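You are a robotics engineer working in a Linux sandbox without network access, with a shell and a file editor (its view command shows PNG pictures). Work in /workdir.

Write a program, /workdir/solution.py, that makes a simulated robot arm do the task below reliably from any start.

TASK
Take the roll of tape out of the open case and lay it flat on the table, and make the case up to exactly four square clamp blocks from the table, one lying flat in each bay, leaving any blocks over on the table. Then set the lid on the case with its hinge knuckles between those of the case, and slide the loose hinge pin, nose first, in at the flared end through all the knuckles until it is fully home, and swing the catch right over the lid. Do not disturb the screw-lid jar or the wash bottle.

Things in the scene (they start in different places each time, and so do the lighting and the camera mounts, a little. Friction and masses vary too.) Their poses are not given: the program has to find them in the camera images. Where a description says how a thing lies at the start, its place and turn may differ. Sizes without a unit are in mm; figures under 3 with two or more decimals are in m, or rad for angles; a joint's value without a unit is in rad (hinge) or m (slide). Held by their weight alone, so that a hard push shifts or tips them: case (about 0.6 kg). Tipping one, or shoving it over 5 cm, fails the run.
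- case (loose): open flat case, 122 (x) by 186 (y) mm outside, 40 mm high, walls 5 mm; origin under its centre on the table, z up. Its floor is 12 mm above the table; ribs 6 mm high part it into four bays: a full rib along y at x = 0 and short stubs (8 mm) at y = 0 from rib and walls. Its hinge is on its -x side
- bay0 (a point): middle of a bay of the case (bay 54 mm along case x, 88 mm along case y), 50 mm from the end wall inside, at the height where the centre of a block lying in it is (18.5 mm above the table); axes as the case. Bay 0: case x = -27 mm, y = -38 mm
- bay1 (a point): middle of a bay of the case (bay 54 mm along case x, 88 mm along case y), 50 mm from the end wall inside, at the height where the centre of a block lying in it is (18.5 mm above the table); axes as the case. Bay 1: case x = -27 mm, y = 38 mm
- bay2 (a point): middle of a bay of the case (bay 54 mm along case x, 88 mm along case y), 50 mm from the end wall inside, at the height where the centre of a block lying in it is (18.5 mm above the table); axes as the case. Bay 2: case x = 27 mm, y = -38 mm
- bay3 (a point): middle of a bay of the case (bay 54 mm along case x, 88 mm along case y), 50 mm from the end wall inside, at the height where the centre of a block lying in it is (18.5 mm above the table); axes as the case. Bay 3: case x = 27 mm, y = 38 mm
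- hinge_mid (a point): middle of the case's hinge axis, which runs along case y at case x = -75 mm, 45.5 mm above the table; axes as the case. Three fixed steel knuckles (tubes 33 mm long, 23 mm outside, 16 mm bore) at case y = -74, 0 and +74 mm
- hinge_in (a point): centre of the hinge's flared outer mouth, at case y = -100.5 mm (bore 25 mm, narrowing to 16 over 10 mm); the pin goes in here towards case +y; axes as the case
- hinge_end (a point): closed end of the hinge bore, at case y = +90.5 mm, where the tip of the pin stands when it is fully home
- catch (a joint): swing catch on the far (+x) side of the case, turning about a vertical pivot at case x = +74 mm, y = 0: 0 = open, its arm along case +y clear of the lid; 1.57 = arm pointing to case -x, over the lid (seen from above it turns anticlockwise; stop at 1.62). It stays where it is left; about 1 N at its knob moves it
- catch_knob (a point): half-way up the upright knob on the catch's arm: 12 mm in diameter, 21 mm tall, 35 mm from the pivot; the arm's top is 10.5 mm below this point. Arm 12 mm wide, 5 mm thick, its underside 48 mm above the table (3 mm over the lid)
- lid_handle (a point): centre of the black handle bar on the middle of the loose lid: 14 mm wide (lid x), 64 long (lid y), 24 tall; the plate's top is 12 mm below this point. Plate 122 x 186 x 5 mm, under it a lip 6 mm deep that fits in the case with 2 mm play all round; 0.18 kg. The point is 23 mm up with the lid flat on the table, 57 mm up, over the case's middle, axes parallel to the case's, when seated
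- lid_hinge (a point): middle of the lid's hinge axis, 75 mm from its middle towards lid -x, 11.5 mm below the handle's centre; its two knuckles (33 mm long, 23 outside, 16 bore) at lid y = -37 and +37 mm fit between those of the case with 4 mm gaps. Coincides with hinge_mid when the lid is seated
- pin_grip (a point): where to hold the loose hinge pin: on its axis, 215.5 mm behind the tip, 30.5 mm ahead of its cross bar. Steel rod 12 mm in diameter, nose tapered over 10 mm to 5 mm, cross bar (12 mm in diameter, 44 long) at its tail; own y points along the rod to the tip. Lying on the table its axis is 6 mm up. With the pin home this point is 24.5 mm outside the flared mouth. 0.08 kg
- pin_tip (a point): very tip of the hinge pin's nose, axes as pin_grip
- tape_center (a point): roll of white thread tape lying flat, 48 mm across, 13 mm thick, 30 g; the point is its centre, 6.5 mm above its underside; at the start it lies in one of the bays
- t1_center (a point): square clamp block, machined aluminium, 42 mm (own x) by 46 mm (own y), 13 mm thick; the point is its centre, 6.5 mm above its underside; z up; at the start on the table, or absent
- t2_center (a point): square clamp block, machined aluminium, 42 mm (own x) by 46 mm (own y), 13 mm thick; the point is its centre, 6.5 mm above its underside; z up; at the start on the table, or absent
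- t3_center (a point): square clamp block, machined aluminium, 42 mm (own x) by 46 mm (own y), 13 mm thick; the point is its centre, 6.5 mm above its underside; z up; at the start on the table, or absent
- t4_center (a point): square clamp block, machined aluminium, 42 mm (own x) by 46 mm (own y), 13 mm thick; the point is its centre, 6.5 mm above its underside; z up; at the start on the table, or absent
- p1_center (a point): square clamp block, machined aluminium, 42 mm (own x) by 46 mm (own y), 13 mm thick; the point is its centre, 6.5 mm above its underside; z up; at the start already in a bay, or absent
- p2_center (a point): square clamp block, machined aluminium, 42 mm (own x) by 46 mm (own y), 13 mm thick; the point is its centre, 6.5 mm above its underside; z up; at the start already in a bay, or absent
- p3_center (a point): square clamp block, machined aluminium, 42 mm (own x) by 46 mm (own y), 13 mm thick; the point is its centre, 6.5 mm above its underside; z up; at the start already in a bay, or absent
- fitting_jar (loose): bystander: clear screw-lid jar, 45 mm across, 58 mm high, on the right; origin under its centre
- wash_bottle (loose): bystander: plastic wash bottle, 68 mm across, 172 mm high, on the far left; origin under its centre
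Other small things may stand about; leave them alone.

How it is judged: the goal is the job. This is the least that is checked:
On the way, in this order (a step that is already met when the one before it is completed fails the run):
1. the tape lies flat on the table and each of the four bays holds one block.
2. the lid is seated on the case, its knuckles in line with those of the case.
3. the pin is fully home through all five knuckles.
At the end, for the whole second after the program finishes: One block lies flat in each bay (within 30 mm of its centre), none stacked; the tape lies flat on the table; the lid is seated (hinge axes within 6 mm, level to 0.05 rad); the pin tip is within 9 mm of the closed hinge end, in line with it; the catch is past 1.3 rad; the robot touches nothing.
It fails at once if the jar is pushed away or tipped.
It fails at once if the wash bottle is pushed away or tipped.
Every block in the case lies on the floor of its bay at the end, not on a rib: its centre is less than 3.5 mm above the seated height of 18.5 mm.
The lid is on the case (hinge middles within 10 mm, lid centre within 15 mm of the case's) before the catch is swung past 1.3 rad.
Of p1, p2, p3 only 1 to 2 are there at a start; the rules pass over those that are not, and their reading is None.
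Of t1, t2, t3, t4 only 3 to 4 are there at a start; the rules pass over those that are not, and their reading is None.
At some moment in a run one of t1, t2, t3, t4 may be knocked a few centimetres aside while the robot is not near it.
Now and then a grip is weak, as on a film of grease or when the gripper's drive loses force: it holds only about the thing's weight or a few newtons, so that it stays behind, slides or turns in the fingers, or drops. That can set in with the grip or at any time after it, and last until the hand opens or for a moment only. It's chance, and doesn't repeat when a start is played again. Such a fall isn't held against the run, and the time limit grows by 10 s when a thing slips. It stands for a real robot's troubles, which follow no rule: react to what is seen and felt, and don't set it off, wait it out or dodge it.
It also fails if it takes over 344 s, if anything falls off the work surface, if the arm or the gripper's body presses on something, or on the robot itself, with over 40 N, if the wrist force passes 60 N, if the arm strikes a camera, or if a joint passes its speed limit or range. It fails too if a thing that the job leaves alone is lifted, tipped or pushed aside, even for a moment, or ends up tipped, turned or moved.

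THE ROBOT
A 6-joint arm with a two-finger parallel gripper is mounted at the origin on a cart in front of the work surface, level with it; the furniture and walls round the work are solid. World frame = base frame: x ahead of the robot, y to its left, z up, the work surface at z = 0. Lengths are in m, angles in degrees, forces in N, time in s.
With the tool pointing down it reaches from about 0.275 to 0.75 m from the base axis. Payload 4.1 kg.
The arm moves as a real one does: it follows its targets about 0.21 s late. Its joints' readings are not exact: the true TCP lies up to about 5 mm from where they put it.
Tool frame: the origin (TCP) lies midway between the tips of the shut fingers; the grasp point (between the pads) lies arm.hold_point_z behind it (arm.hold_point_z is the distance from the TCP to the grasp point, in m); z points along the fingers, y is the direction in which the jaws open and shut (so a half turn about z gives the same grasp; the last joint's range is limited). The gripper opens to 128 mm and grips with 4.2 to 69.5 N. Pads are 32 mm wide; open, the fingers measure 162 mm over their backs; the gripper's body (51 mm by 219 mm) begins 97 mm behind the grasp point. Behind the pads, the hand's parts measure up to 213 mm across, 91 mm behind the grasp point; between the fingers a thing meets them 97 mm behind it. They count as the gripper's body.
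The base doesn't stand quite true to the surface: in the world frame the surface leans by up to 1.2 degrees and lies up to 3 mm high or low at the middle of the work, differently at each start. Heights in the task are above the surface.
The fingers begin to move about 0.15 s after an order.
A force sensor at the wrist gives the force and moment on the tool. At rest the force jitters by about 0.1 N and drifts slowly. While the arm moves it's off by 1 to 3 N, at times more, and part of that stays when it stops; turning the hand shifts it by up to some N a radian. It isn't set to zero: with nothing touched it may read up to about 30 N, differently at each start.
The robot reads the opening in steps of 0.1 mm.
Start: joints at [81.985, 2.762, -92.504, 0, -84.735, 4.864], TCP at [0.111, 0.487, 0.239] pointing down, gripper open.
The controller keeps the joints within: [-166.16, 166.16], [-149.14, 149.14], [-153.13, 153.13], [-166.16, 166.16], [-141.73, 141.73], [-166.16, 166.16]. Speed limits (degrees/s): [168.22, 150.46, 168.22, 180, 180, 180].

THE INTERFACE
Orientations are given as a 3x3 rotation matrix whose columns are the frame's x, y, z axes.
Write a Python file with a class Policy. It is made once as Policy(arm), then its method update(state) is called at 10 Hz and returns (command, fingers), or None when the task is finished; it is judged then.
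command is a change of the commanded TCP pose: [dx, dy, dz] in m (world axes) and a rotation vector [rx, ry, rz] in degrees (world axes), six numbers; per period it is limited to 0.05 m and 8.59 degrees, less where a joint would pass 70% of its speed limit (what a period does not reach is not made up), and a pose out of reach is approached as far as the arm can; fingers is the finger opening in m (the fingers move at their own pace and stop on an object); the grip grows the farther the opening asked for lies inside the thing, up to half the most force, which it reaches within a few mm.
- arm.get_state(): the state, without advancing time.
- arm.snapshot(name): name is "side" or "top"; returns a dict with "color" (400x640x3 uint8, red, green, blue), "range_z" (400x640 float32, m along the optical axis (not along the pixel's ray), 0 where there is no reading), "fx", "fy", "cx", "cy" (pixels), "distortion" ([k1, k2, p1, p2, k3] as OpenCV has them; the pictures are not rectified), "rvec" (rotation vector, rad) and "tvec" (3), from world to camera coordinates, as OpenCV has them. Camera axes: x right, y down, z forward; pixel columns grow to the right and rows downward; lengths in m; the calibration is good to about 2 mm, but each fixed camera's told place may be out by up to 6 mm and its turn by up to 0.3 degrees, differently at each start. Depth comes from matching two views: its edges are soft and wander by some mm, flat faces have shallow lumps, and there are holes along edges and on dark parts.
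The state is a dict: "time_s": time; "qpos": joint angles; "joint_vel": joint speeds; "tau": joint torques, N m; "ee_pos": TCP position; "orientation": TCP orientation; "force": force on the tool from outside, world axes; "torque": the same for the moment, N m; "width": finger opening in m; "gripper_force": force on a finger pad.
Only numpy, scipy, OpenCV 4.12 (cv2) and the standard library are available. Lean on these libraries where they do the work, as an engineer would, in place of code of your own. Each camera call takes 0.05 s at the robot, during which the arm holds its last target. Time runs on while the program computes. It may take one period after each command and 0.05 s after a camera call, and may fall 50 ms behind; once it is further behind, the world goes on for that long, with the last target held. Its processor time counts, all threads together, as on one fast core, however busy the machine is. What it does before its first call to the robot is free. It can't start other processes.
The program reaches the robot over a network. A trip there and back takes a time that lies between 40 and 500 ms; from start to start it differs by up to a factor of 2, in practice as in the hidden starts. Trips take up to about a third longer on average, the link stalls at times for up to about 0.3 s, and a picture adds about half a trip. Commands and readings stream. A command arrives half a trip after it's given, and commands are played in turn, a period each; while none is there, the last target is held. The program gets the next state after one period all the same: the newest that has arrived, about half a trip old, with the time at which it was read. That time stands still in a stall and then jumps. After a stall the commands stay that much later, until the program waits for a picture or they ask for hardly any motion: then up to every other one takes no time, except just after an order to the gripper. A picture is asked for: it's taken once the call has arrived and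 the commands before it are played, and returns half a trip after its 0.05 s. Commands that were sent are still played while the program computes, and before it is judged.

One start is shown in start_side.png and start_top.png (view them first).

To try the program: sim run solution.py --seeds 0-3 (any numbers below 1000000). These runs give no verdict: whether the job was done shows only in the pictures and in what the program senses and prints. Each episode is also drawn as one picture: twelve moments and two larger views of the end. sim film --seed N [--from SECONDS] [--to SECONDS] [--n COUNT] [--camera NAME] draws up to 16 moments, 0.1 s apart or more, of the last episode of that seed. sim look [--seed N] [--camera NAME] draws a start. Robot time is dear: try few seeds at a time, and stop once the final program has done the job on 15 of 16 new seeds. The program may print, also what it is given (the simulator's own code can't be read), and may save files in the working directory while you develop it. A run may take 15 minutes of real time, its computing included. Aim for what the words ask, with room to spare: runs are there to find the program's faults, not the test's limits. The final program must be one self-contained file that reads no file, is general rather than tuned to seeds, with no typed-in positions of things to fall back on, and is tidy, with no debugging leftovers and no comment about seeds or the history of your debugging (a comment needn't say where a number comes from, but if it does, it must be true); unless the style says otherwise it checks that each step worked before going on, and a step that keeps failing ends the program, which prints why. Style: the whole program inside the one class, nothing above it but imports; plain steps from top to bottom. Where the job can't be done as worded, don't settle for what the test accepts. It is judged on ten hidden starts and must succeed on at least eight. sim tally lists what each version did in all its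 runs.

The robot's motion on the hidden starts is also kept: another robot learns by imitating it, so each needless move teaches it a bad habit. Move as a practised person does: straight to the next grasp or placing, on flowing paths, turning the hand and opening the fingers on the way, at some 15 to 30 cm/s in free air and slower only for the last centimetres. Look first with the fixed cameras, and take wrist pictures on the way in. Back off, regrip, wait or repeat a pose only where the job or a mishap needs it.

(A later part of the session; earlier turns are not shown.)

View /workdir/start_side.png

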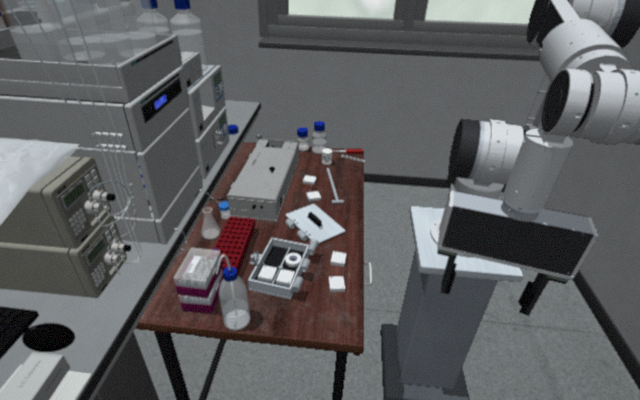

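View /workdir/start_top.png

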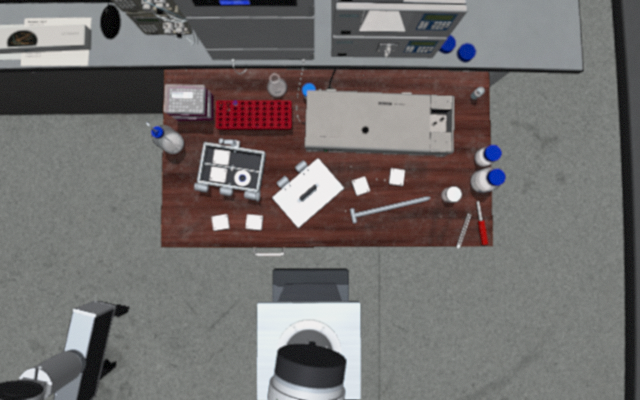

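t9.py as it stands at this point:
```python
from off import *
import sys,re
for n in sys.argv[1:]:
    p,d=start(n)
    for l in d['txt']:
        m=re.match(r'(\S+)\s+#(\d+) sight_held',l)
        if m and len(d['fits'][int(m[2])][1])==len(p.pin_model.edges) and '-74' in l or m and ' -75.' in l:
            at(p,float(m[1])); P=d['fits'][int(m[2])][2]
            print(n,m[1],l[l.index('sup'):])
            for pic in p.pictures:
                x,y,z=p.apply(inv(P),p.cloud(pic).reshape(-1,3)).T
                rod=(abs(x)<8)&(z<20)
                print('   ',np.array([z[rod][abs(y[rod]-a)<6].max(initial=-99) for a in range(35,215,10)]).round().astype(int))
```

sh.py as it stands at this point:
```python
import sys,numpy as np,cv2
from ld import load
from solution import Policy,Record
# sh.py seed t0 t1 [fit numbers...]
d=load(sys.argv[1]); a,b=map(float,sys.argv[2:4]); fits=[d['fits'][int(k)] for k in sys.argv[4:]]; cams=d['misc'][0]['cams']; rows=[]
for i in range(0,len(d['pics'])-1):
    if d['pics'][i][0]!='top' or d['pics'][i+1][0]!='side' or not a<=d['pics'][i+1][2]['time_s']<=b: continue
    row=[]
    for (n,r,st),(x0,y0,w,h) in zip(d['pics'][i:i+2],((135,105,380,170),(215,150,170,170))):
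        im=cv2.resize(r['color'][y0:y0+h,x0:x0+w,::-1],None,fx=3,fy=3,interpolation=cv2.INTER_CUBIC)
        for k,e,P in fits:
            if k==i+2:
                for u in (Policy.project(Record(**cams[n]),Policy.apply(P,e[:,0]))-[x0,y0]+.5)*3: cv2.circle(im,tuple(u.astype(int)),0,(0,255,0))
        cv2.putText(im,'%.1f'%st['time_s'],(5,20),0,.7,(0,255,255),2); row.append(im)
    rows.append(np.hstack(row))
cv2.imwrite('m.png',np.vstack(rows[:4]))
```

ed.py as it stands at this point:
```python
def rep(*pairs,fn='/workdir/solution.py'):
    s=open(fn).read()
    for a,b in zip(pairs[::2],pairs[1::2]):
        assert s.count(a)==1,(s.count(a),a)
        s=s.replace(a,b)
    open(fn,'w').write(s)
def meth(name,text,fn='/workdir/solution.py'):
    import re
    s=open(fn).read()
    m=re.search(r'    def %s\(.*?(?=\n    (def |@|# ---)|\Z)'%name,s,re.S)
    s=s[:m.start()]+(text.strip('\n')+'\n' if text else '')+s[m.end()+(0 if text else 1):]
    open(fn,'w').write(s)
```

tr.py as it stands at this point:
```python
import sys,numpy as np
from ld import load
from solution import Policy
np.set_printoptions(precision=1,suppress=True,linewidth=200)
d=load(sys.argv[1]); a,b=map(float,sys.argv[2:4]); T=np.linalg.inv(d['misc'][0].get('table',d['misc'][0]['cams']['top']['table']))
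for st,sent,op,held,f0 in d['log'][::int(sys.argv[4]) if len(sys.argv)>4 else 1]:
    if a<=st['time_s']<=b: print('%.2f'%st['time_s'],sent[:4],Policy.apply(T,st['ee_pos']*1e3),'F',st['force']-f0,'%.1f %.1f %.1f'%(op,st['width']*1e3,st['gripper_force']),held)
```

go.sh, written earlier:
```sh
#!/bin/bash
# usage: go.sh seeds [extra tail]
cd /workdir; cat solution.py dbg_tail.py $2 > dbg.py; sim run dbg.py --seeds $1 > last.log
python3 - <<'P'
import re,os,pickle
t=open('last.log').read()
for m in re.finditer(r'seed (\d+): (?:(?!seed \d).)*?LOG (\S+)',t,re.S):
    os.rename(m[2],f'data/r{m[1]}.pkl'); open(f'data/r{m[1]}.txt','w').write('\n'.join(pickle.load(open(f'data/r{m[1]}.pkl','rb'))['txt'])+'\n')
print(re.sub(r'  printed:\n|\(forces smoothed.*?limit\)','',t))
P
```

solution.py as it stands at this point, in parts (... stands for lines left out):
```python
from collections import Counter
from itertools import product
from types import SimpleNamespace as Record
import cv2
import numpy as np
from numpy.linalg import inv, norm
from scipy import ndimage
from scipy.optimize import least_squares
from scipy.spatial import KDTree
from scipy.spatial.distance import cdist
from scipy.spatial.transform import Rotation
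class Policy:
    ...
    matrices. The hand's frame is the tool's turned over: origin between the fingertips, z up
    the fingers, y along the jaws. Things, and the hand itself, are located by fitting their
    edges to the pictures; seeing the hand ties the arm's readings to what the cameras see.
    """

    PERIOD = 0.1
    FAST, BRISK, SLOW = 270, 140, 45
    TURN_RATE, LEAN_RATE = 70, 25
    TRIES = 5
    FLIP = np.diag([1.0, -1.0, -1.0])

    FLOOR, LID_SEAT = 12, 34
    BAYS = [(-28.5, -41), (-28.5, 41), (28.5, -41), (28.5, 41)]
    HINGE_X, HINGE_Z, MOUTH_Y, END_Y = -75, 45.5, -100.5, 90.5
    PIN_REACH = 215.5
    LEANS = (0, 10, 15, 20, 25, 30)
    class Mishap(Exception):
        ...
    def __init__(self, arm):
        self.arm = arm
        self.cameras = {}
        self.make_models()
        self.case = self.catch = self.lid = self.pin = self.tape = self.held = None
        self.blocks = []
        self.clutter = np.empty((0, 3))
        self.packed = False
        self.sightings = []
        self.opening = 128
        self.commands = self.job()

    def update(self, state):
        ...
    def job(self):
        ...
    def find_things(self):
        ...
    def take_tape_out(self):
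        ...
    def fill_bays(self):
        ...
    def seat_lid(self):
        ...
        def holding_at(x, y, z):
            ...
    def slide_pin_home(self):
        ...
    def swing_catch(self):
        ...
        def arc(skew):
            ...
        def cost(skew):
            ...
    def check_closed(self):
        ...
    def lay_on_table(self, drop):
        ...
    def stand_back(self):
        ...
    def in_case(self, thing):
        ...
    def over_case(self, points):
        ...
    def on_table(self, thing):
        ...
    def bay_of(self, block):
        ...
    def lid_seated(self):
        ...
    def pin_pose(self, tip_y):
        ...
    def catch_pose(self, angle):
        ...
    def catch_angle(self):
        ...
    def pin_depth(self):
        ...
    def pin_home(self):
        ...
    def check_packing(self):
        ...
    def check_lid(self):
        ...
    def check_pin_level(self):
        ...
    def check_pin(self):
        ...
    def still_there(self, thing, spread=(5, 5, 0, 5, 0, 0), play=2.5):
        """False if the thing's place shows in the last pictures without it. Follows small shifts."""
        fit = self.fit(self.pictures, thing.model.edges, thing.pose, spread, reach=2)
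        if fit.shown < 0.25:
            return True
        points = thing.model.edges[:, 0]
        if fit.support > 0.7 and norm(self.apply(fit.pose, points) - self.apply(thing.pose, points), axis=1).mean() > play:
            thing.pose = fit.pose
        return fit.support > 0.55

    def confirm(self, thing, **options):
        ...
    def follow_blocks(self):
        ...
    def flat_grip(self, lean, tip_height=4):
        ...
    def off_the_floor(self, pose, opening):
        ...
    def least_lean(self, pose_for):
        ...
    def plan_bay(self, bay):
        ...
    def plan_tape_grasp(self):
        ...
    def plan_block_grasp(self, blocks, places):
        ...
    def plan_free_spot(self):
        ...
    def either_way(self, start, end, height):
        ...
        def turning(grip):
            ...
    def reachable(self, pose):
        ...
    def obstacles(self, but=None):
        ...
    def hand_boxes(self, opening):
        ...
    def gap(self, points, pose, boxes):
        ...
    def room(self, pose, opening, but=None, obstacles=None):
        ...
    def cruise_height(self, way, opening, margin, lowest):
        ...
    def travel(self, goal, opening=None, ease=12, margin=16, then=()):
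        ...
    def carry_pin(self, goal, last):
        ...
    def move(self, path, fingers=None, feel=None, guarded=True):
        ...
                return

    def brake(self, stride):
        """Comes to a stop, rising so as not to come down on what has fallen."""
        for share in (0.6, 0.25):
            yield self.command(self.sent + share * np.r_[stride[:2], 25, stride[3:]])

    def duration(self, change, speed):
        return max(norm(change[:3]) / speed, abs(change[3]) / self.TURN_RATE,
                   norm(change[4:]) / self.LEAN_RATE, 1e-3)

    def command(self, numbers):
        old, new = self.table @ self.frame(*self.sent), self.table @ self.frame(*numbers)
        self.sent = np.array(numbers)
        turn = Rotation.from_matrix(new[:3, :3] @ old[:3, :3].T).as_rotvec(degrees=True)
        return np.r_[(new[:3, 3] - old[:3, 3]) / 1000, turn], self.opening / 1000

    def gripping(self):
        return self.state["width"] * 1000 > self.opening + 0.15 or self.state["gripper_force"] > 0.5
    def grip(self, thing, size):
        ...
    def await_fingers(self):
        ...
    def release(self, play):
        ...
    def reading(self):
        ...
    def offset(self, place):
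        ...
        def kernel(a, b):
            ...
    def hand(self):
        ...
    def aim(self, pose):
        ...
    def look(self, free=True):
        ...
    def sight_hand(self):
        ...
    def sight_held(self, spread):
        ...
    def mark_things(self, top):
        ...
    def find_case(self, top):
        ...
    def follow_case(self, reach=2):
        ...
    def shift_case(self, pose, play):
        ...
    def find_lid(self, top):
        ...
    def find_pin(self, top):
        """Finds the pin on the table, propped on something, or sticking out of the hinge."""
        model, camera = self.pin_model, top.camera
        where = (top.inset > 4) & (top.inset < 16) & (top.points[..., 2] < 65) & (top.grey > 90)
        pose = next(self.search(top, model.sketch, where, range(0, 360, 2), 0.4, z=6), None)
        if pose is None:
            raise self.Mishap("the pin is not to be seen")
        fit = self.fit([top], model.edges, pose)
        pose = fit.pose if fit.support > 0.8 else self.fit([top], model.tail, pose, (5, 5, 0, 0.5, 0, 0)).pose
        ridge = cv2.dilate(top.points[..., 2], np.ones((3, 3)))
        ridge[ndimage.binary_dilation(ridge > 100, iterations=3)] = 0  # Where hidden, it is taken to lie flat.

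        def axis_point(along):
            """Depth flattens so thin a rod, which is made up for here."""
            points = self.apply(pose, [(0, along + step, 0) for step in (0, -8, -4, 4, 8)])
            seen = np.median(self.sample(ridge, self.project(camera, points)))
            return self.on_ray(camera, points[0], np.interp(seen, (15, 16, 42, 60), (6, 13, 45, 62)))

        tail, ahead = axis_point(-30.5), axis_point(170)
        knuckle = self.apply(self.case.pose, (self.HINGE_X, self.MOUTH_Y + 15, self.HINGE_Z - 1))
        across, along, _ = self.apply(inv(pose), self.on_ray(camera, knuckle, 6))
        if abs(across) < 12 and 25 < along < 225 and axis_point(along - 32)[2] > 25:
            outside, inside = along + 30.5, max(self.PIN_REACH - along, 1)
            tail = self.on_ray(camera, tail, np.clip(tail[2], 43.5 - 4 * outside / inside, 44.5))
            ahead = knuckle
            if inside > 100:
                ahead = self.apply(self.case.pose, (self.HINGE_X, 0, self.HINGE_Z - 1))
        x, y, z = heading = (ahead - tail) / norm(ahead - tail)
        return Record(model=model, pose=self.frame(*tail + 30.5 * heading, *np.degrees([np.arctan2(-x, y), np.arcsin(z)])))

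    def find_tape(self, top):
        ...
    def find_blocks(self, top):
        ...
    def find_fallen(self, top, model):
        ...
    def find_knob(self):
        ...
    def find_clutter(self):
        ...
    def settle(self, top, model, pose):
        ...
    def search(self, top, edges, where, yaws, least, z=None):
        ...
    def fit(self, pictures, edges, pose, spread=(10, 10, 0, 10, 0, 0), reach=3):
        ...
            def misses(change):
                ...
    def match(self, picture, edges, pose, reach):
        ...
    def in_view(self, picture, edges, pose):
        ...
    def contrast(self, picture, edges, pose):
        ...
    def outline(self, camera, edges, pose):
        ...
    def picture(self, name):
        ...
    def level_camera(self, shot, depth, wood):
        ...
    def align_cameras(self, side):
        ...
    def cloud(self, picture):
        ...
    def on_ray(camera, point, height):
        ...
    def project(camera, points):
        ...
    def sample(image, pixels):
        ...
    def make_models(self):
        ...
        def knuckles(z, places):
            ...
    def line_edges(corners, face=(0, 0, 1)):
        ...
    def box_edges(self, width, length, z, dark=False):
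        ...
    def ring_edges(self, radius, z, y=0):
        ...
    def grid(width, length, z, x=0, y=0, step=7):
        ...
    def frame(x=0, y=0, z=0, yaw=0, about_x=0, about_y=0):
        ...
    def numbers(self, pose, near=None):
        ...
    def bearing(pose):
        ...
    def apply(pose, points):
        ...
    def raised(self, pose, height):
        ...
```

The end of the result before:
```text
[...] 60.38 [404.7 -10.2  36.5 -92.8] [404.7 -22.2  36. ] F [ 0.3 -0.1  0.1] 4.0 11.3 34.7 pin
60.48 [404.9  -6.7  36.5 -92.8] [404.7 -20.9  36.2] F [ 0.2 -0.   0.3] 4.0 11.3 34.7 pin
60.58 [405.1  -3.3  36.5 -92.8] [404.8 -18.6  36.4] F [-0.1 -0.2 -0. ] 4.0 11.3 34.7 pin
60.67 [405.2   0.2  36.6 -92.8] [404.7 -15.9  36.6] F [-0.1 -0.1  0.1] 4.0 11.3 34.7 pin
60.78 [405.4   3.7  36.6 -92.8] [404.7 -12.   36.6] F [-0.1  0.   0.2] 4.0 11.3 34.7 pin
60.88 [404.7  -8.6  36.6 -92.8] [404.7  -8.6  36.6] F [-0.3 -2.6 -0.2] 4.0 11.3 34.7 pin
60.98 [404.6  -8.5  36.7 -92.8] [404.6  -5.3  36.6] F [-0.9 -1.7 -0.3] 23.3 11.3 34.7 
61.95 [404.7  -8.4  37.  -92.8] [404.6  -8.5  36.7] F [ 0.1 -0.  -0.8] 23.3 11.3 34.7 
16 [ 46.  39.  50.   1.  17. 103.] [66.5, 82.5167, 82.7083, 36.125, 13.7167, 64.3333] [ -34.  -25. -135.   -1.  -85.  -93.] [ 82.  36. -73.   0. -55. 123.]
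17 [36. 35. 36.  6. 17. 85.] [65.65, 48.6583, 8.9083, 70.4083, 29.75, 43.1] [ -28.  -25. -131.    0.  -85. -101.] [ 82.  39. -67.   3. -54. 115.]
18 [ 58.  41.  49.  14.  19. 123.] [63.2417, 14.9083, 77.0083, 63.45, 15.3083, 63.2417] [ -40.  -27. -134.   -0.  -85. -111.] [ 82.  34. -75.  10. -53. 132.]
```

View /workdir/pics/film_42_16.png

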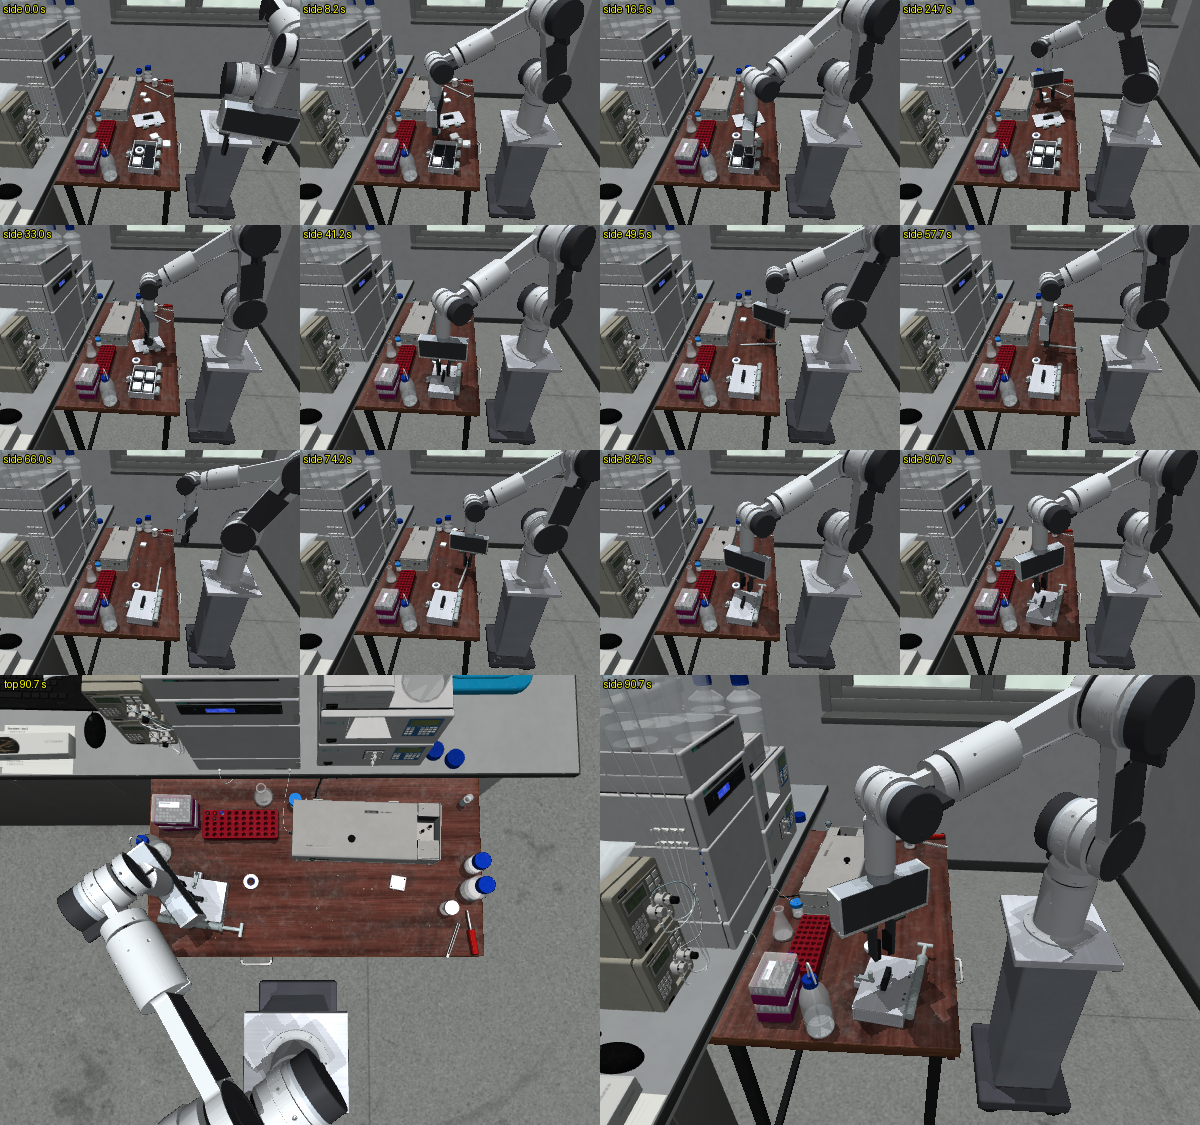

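```bash
cd /workdir && grep -v "still_there\|FOUND block\|FOUND tape\|  force" data/r16.txt | sed -n '/INJECT/,$p' | cut -c1-170; OMP_NUM_THREADS=1 python3 t9.py 16 17 18; python3 sh.py 16 59 63
```

View /workdir/m.png

```text
48.3 INJECT drop 1.33
49.3 MISHAP the pin slipped out of the fingers
51.0 KNOB 2.6
51.0 FOUND case [495.2 296.7   0.   -3.1   0.    0. ] [-0.  0.  0.  0.  0.  0.]
51.0 FOUND lid [495.4 296.8  33.8  -3.1   0.3   0.1] [ 0.2  0.1 33.8 -0.1  0.3  0.1]
51.0 FOUND pin [492.2  47.2   6.   97.4   0.    0. ] [  10.5 -249.2    6.   100.5    0.     0. ]
54.8  #52 sight_hand  d [ 0.1 -0.6 -1.5 -0.3  0.   0. ] incase [  10.8 -249.7   22.4   10.2    0.    -0. ] sup 0.91 shown 0.32 err 0.22 [0.4 0.8 1.6]
54.8  #53 follow_case  d [ 0.1  0.4  0.  -0.2  0.   0. ] incase [ 0.1  0.4 34.  -0.2  0.   0. ] sup 0.95 shown 1.63 err 0.23 
55.9 GRIP pin [494.4  53.   -3.    7.4   0.    0. ] catch 2.6
56.6  #55 sight_hand  d [ 0.1 -0.3 -1.  -0.3  0.   0. ] incase [  10.7 -249.5    0.7   10.2   -0.    -0. ] sup 0.92 shown 0.32 err 0.23 [0.4 0.8 1.5]
56.6  w 11.35 F 34.75 in_hand [-0.   0.   4.5 90.   0.   0. ] [-0.3  1.   5. ]
59.8  #56 sight_hand  d [ 0.3  0.  -0.4 -0.1  0.   0. ] incase [ -75.1 -330.5   40.3  -90.1   -0.     0. ] sup 0.91 shown 0.9 err 0.34 [0.4 0.4 0.4]
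59.8  #57 sight_held  d [ 0.9 -0.  -0.  -0.3  0.   0. ] incase [ -74.1 -330.4   44.9   -0.3    0.     0. ] sup 0.91 shown 0.86 err 0.22 
61.9  #58 sight_hand  d [-0.4  0.3 -0.5 -0.2  0.   0. ] incase [ -75.8 -315.2   40.7  -89.9    0.     0. ] sup 0.93 shown 0.91 err 0.31 [0.3 0.4 0.4]
61.9  #59 follow_case  d [ 1.6  5.8  0.  -3.9  0.   0. ] incase [ 1.6  5.8 34.  -3.9  0.   0. ] sup 0.97 shown 2.0 err 0.21 
61.9 RELEASE [404.6  -8.5  36.7 -92.8   0.    0. ] w 11.35 F 34.75 short 190.07
62.5  #60 sight_hand  d [-0.3 -0.2  0.2 -0.2  0.   0. ] incase [ -55.6 -325.5   41.3  -86.     0.     0. ] sup 0.93 shown 0.89 err 0.3 [0.4 0.4 0.4]
62.5 MISHAP the pin jams
64.6 KNOB 1.56
64.6 FOUND case [497.1 302.4   0.   -7.    0.    0. ] [0. 0. 0. 0. 0. 0.]
64.6 FOUND lid [497.1 302.4  33.9  -7.    0.4   0.2] [-0.   0.  33.9  0.   0.4  0.2]
64.6 FOUND pin [431.3 162.6   6.  174.8   0.    0. ] [ -48.2 -146.8    6.  -178.2    0.     0. ]
69.0  #63 sight_hand  d [ 0.5  0.3  0.7 -0.4  0.   0. ] incase [ -47.9 -147.4   24.4  -88.6   -0.    -0. ] sup 0.91 shown 0.9 err 0.18 [0.3 0.4 0.4]
69.0  #64 follow_case  d [ 0.2  0.3  0.  -0.1  0.   0. ] incase [ 0.2  0.3 34.  -0.1  0.   0. ] sup 0.96 shown 1.49 err 0.21 
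70.1 GRIP pin [433.2 168.   -2.5 -95.2   0.    0. ] catch 1.56
70.8  #66 sight_hand  d [ 0.3 -0.  -0.1 -0.4  0.   0. ] incase [ -48.1 -146.9    1.9  -88.6    0.     0. ] sup 0.92 shown 0.89 err 0.18 [0.3 0.4 0.4]
70.8  w 11.35 F 34.75 in_hand [ -0.1   0.    4.3 -90.    0.    0. ] [-0.7 -0.3  6. ]
75.0  #67 sight_hand  d [ 0.   0.5  0.  -0.5  0.   0. ] incase [ -75.6 -330.    41.2   89.5   -0.    -0. ] sup 0.99 shown 0.88 err 0.21 [0.3 0.4 0.4]
75.0  #68 sight_held  d [ 1.3  0.2 -0.  -0.3  0.   0. ] incase [ -73.9 -329.9   45.5   -0.3    0.    -0. ] sup 0.99 shown 0.9 err 0.1 
80.3 RELEASE [407.7 191.7  36.9  83.3   0.    0. ] w 11.35 F 34.75 short 1.22
81.0  #69 sight_hand  d [ 0.3  0.1 -0.  -0.4  0.   0. ] incase [ -76.7 -125.6   40.8   89.9    0.1    0. ] sup 0.84 shown 0.9 err 0.21 [0.3 0.4 0.4]
81.0  #70 follow_case  d [-0.1  1.9  0.  -1.1  0.   0. ] incase [-0.1  1.9 34.  -1.1  0.   0. ] sup 0.88 shown 1.58 err 0.35 
81.0  #71 check_pin  d [ 2.1 -0.2 -0.   0.   0.   0. ] incase [ -73.2 -125.9   45.1   -0.    -0.     0.1] sup 1.0 shown 0.69 err 0.08 
83.3 GRIP catch [576.1 334.7  54.5  38.5   0.    0. ] catch 1.56
84.1  #72 sight_hand  d [-0.2 -0.5  0.7  0.1  0.   0. ] incase [73.4 34.1 60.  46.6 -0.   0. ] sup 0.92 shown 1.02 err 0.31 [0.3 0.4 0.5]
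84.1  w 10.88 F 34.75 in_hand [-24.6 -24.4 -59.3 -45.    0.    0. ] [-0.6 -0.5  2.7]
85.3 INJECT drop 1.24
86.6 RELEASE [537.5 304.9  54.3 126.9   0.    0. ] w 11.23 F 22.43 short 0
87.3  #73 sight_hand  d [ 0.1 -0.5 -0.2 -0.2  0.   0. ] incase [ 39.6   0.1  59.1 134.7  -0.1   0. ] sup 0.97 shown 0.88 err 0.18 [0.3 0.4 0.4]
89.2  #74 sight_hand  d [-0.2  0.  -1.3 -0.1  0.   0. ] incase [  9.4  -0.6 137.3 134.8   0.    0. ] sup 0.96 shown 0.88 err 0.18 [0.3 0.4 0.3]
89.2  #75 follow_case  d [-0.1 -1.5  0.  -0.7  0.   0. ] incase [-0.1 -1.5 34.  -0.7  0.   0. ] sup 0.8 shown 1.57 err 0.23 
89.2 KNOB 85.91
89.2  #77 follow_case  d [-0.1 -1.5  0.  -0.7  0.   0. ] incase [-0.1 -1.5 34.  -0.7  0.   0. ] sup 0.8 shown 1.57 err 0.23 
89.2  #78 check_pin  d [-2.  -0.6  0.   0.   0.   0. ] incase [ -75.2 -126.5   45.1   -0.    -0.     0.1] sup 1.0 shown 1.0 err 0.07 
16 59.8 sup 0.91 shown 0.86 err 0.22 
    [-99 -99 -99 -99 -99 -99 -99 -99 -99 -99 -99 -99 -99 -99 -99 -99 -99  14]
    [  6 -16  -1  12  10   5   3   5   8  10   5   3   3   4   3   5  12  16]
18 57.3 sup 0.96 shown 0.92 err 0.21 
    [-99 -99 -99 -99 -99 -99 -99 -99 -99 -99 -99 -99 -99 -99 -99 -99  19   1]
    [ 7  7  2  2  2 -1  2  4  4  4  6  4  1  2  5  6  1  1]
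```

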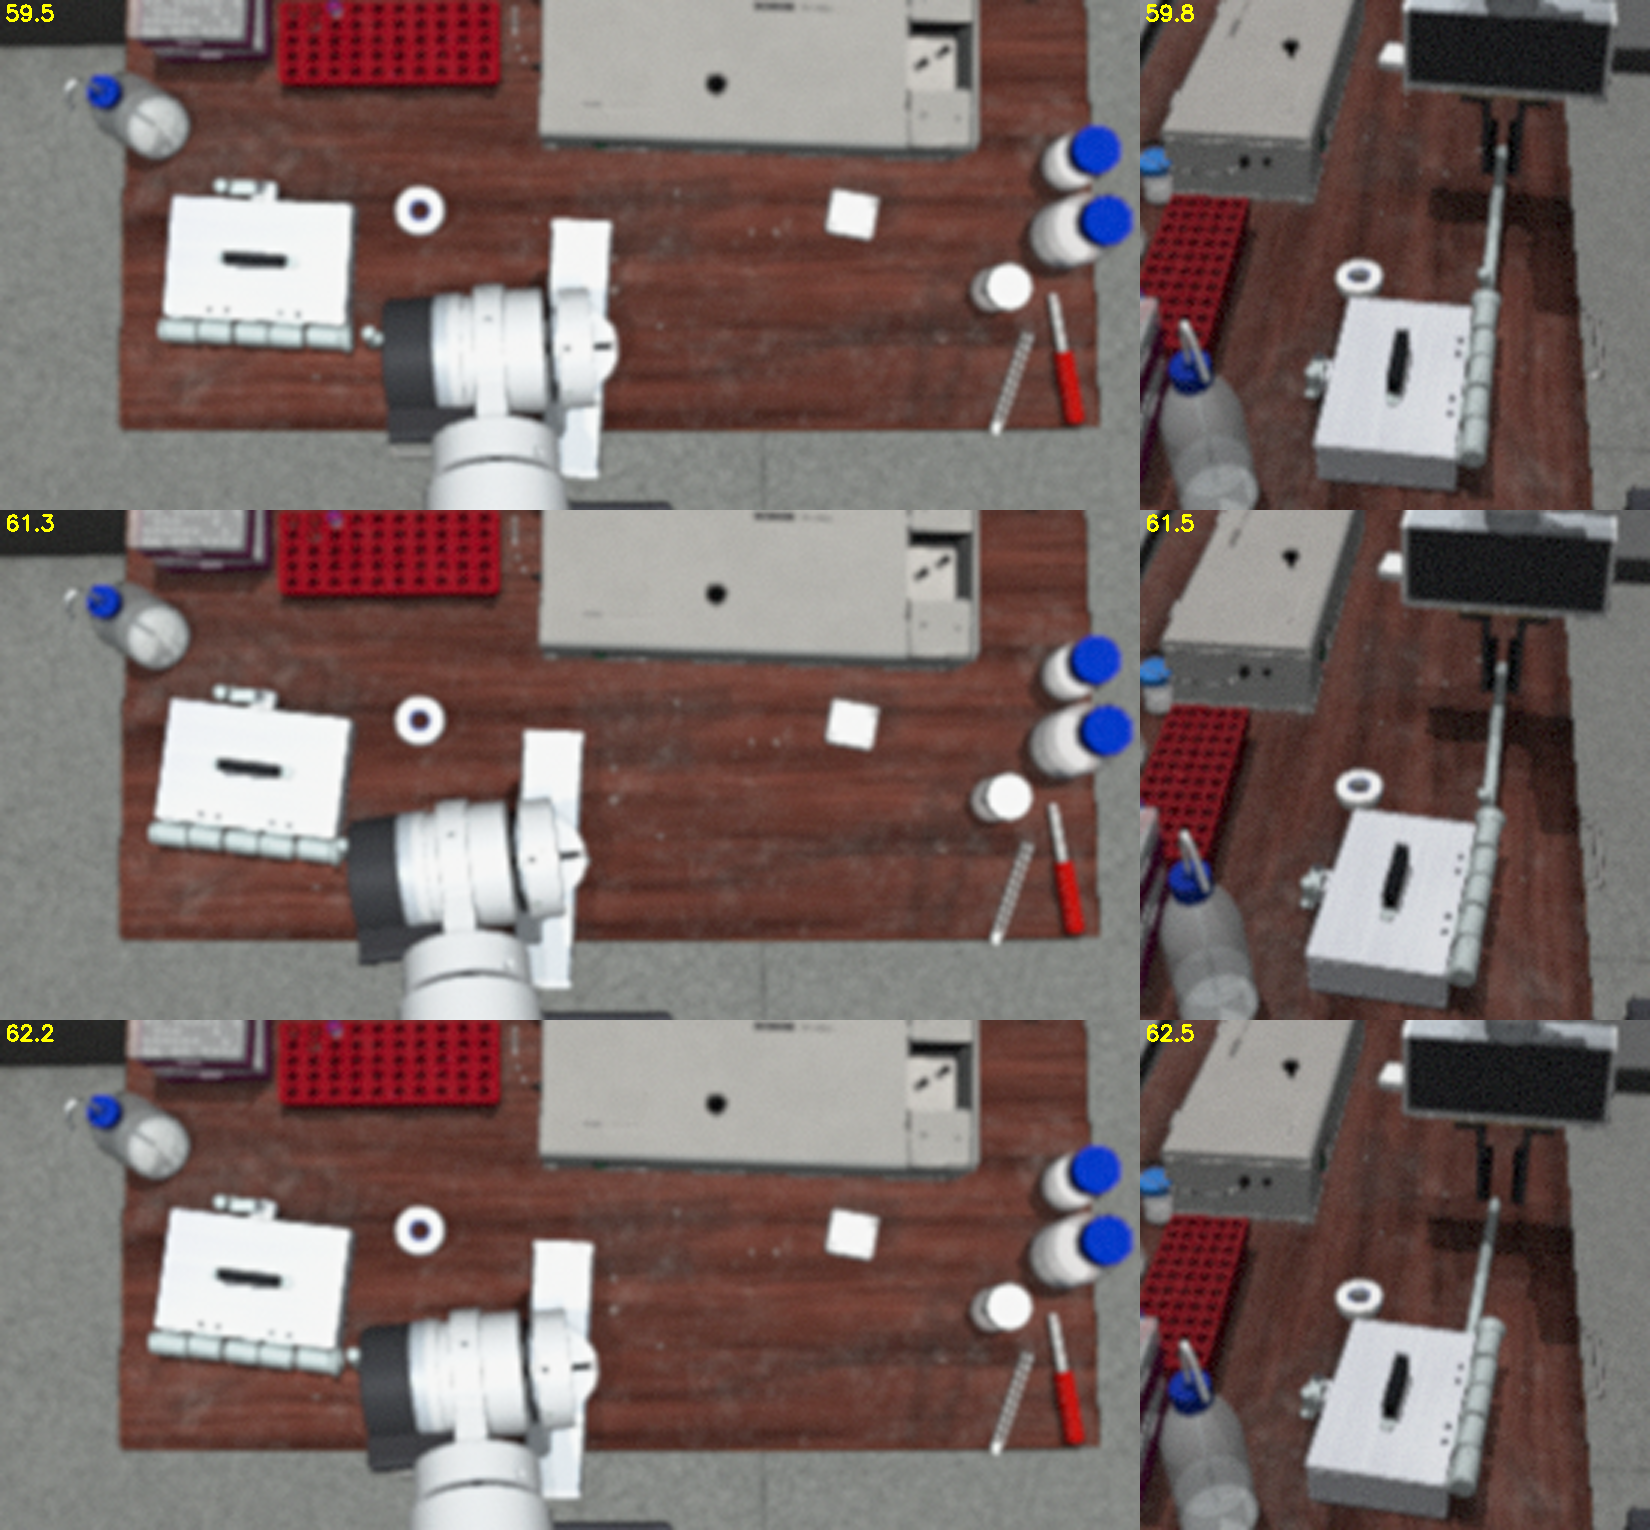

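```bash
cd /workdir && python3 - <<'P'
from ed import *
meth('duration','''
    def duration(self, change, speed):
        """Time for a change of pose numbers. The last joint also has to undo the base's swing."""
        twist = change[3] - np.degrees(change[1] / 300)
        return max(norm(change[:3]) / speed, abs(change[3]) / self.TURN_RATE, abs(twist) / self.TWIST_RATE,
                   norm(change[4:]) / self.LEAN_RATE, 1e-3)
''')
rep('TURN_RATE, LEAN_RATE = 70, 25','TURN_RATE, TWIST_RATE, LEAN_RATE = 70, 100, 25',
'''        self.opening = 128
''','''        self.opening = 128
        self.state = self.pictures = self.table = self.sent = self.rest_force = None
        self.in_hand = self.eased_grip = self.short_by = self.load = None
''',
'''        if fit.support > 0.7 and norm(self.apply(fit.pose, points) - self.apply(thing.pose, points), axis=1).mean() > play:
''','''        shift = norm(self.apply(fit.pose, points) - self.apply(thing.pose, points), axis=1).mean()
        if fit.support > 0.7 and shift > play:
''',
'''        return Record(model=model, pose=self.frame(*tail + 30.5 * heading, *np.degrees([np.arctan2(-x, y), np.arcsin(z)])))
''','''        yaw, pitch = np.degrees([np.arctan2(-x, y), np.arcsin(z)])
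        return Record(model=model, pose=self.frame(*tail + 30.5 * heading, yaw, pitch))
''')
P
awk 'length>120{print FILENAME": "FNR": "length}' solution.py; python3 -m pyflakes solution.py 2>&1 | head; python3 - <<'P'
import re
s=open('/workdir/solution.py').read()
print([m for m in re.findall(r'def (\w+)',s) if len(re.findall(r'\b'+m+r'\b',s))<2])
P
grep -n -i "seed\|debug" solution.py; sim run solution.py --seeds 100-103
```

```text
['__init__', 'update']
seed 100: ran (73.63 s, 0.5 s of it while the program computed)
  peaks (forces smoothed over 0.04 s; joint_speed as a share of its limit): {'wrist_N': 12.11, 'joint_speed': 0.38}
  printed:
    Done: the case is packed, lidded, pinned and latched.
seed 101: stopped at 48.03 s: the force at the wrist passed 60 N (48.03 s, 0.55 s of it while the program computed)
  peaks (forces smoothed over 0.04 s; joint_speed as a share of its limit): {'wrist_N': 65.28, 'joint_speed': 0.45}
seed 102: ran (72.98 s, 1.04 s of it while the program computed)
  peaks (forces smoothed over 0.04 s; joint_speed as a share of its limit): {'wrist_N': 16.17, 'joint_speed': 0.48}
  printed:
    fill_bays: a block is not where it was left
    Done: the case is packed, lidded, pinned and latched.
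seed 103: ran (40.16 s, 1.43 s of it while the program computed)
  peaks (forces smoothed over 0.04 s; joint_speed as a share of its limit): {'wrist_N': 12.47, 'joint_speed': 0.43}
  printed:
    fill_bays: a block does not lie flat in its bay
    fill_bays: there is no block that the fingers can get at
    fill_bays: there is no block that the fingers can get at
    fill_bays: there is no block that the fingers can get at
    fill_bays: there is no block that the fingers can get at
    Giving up: fill_bays failed 5 times.
seed 100 drawn, picture: /workdir/pics/film_46_100.png
seed 101 drawn, picture: /workdir/pics/film_46_101.png
seed 102 drawn, picture: /workdir/pics/film_46_102.png
seed 103 drawn, picture: /workdir/pics/film_46_103.png
4 run
```

View /workdir/pics/film_46_101.png

View /workdir/pics/film_46_103.png

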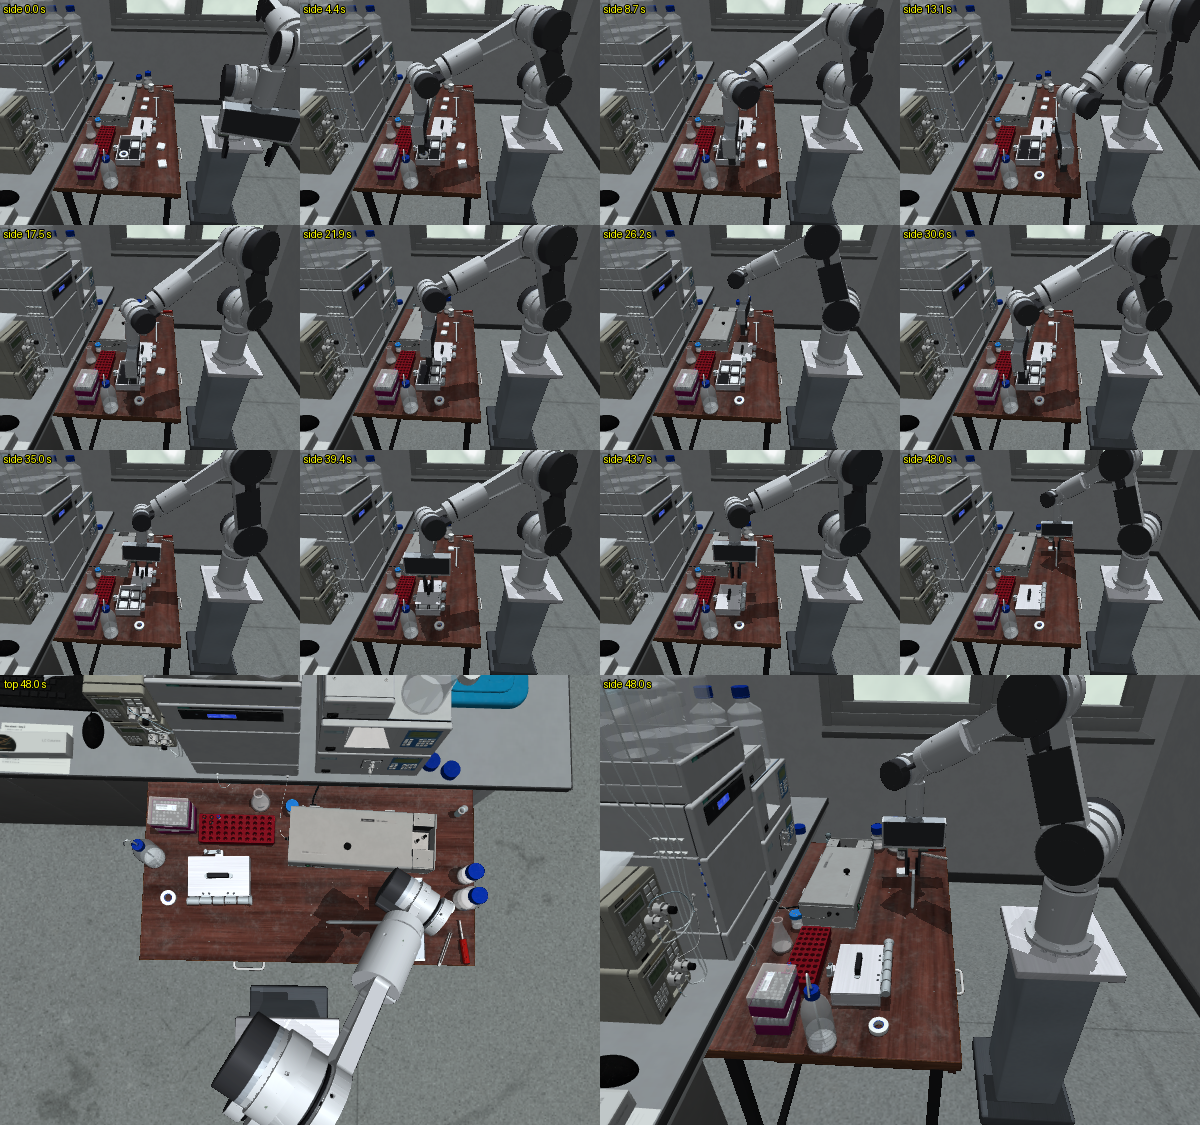

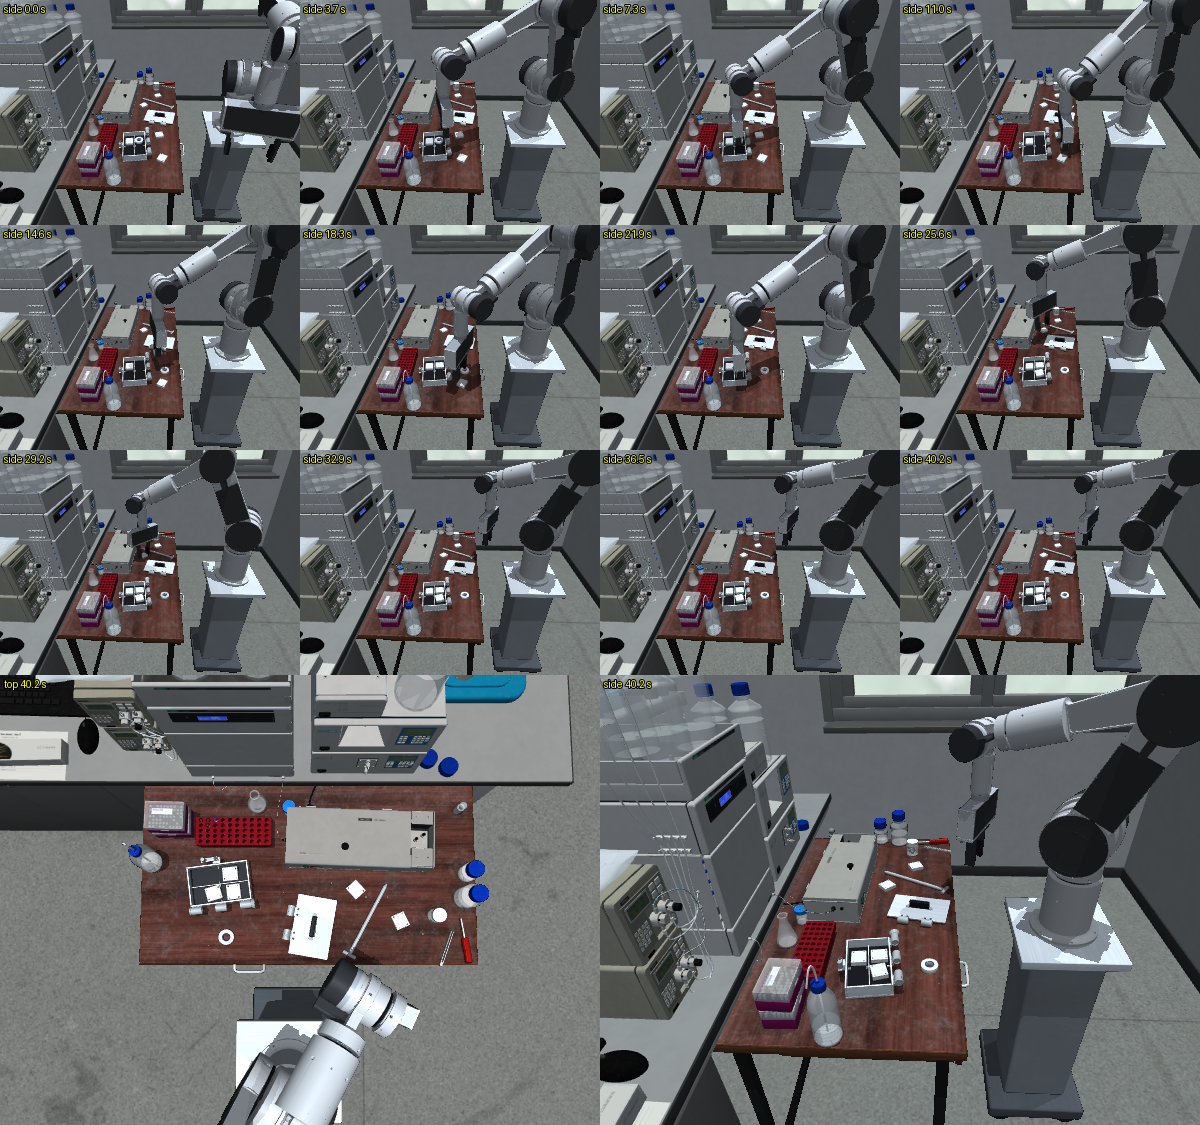

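```bash
cd /workdir && sim film --seed 103 --from 18.5 --to 23.3 --n 16 --camera side; sim film --seed 103 --from 39 --to 40 --n 1 --camera top; ./go.sh 101; tail -12 data/r101.txt; python3 tr.py 101 47 49; ls -t pics | head -4
```

```text
picture: /workdir/pics/part_2_103.png
picture: /workdir/pics/part_3_103.png
seed 101: stopped at 48.54 s: the force at the wrist passed 60 N (48.54 s, 0.74 s of it while the program computed)
  peaks : {'wrist_N': 64.3, 'joint_speed': 0.45}
    LOG data/run_0.041246.pkl
seed 101 drawn, picture: /workdir/pics/film_47_101.png
1 run

36.2  #39 still_there block d [ 0.   0.8  0.  -0.6  0.   0. ] incase [-28.4  42.1  12.   -0.2   0.    0. ] sup 1.0 shown 2.0 err 0.2 
36.2  #40 still_there block d [ 0.3  0.2  0.  -1.   0.   0. ] incase [-27.6 -35.8  12.    0.2   0.    0. ] sup 1.0 shown 1.16 err 0.19 
40.0  #41 sight_hand  d [-0.1  0.5  0.8 -0.1  0.   0. ] incase [-0.6 -6.9 79.2 89.9 -0.   0. ] sup 0.95 shown 0.91 err 0.25 [0.3 0.3 0.3]
40.0  #42 sight_held  d [ 1.   0.5  0.1  0.1  0.3 -0. ] incase [ 0.7 -6.6 61.4  0.1  0.3 -0. ] sup 0.91 shown 1.39 err 0.2 
41.9 RELEASE [577.2 219.   49.   91.8   0.    0.3] w 13.92 F 14.34 short 0
42.8  #43 sight_hand  d [-0.   0.4  0.1 -0.2  0.   0. ] incase [-1.3 -0.1 52.3 89.7  0.   0.3] sup 0.98 shown 0.91 err 0.17 [0.3 0.3 0.4]
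42.8  force [0. 0. 0.]
42.8  #44 still_there block d [-1.9 -2.   0.  36.3  0.   0. ] incase [ -70.3 -544.5    0.    33.6    0.     0. ] sup 0.18 shown 2.0 err 1.14 
42.8  #45 still_there pin d [-3.5  0.   0.  -1.6  0.   0. ] incase [-146.3 -541.6    6.    -1.3    0.     0. ] sup 0.97 shown 2.0 err 0.15 
47.5  #46 sight_hand  d [-1.6  0.9  1.4 -1.2  0.   0. ] incase [-143.7 -543.3   25.1   89.1    0.     0. ] sup 0.97 shown 0.75 err 0.23 [0.4 0.9 0.6]
47.5  #47 follow_case  d [ 0.2  0.3  0.  -0.2  0.   0. ] incase [ 0.2  0.3 34.  -0.2  0.   0. ] sup 0.96 shown 2.0 err 0.21 
47.5  #48 still_there lid d [-0.   0.1  0.1  0.   0.4  0. ] incase [ 0.2  0.4 34.1 -0.2  0.4  0. ] sup 0.96 shown 2.0 err 0.19 
47.57 [ 453.2 -327.6   20.7   92.1] [ 453.2 -327.6   21.3] F [ 0.1 -0.   0. ] 22.0 22.0 0.0 
47.65 [ 453.3 -327.5   19.1   92.1] [ 453.2 -327.6   21.3] F [ 0.   0.  -0.2] 22.0 22.0 0.0 
47.77 [ 453.3 -327.4   16.2   92.1] [ 453.2 -327.5   21.2] F [0. 0. 0.] 22.0 22.0 0.0 
47.86 [ 453.4 -327.2   12.3   92.1] [ 453.1 -327.5   21.2] F [-0.1  0.2  0.1] 22.0 22.0 0.0 
47.96 [ 453.5 -327.     7.9   92.1] [ 453.2 -327.6   21.1] F [-0.2  0.2  0.2] 22.0 22.0 0.0 
48.06 [ 453.6 -326.8    3.8   92.1] [ 453.3 -327.6   20.5] F [-0.2  0.4  0.3] 22.0 22.0 0.0 
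48.17 [ 453.6 -326.7    0.8   92.1] [ 453.4 -327.7   18.9] F [-0.5 -0.2  0.3] 22.0 22.0 0.0 
48.26 [ 453.7 -326.6   -0.9   92.1] [ 453.4 -327.7   16.5] F [-0.9 -0.5 -0. ] 22.0 22.0 0.0 
48.37 [ 453.7 -326.6   -1.5   92.1] [ 453.2 -327.6   12.4] F [-0.2 -0.5  0.2] 22.0 22.0 0.0 
film_47_101.png
part_3_103.png
part_2_103.png
film_46_103.png
```

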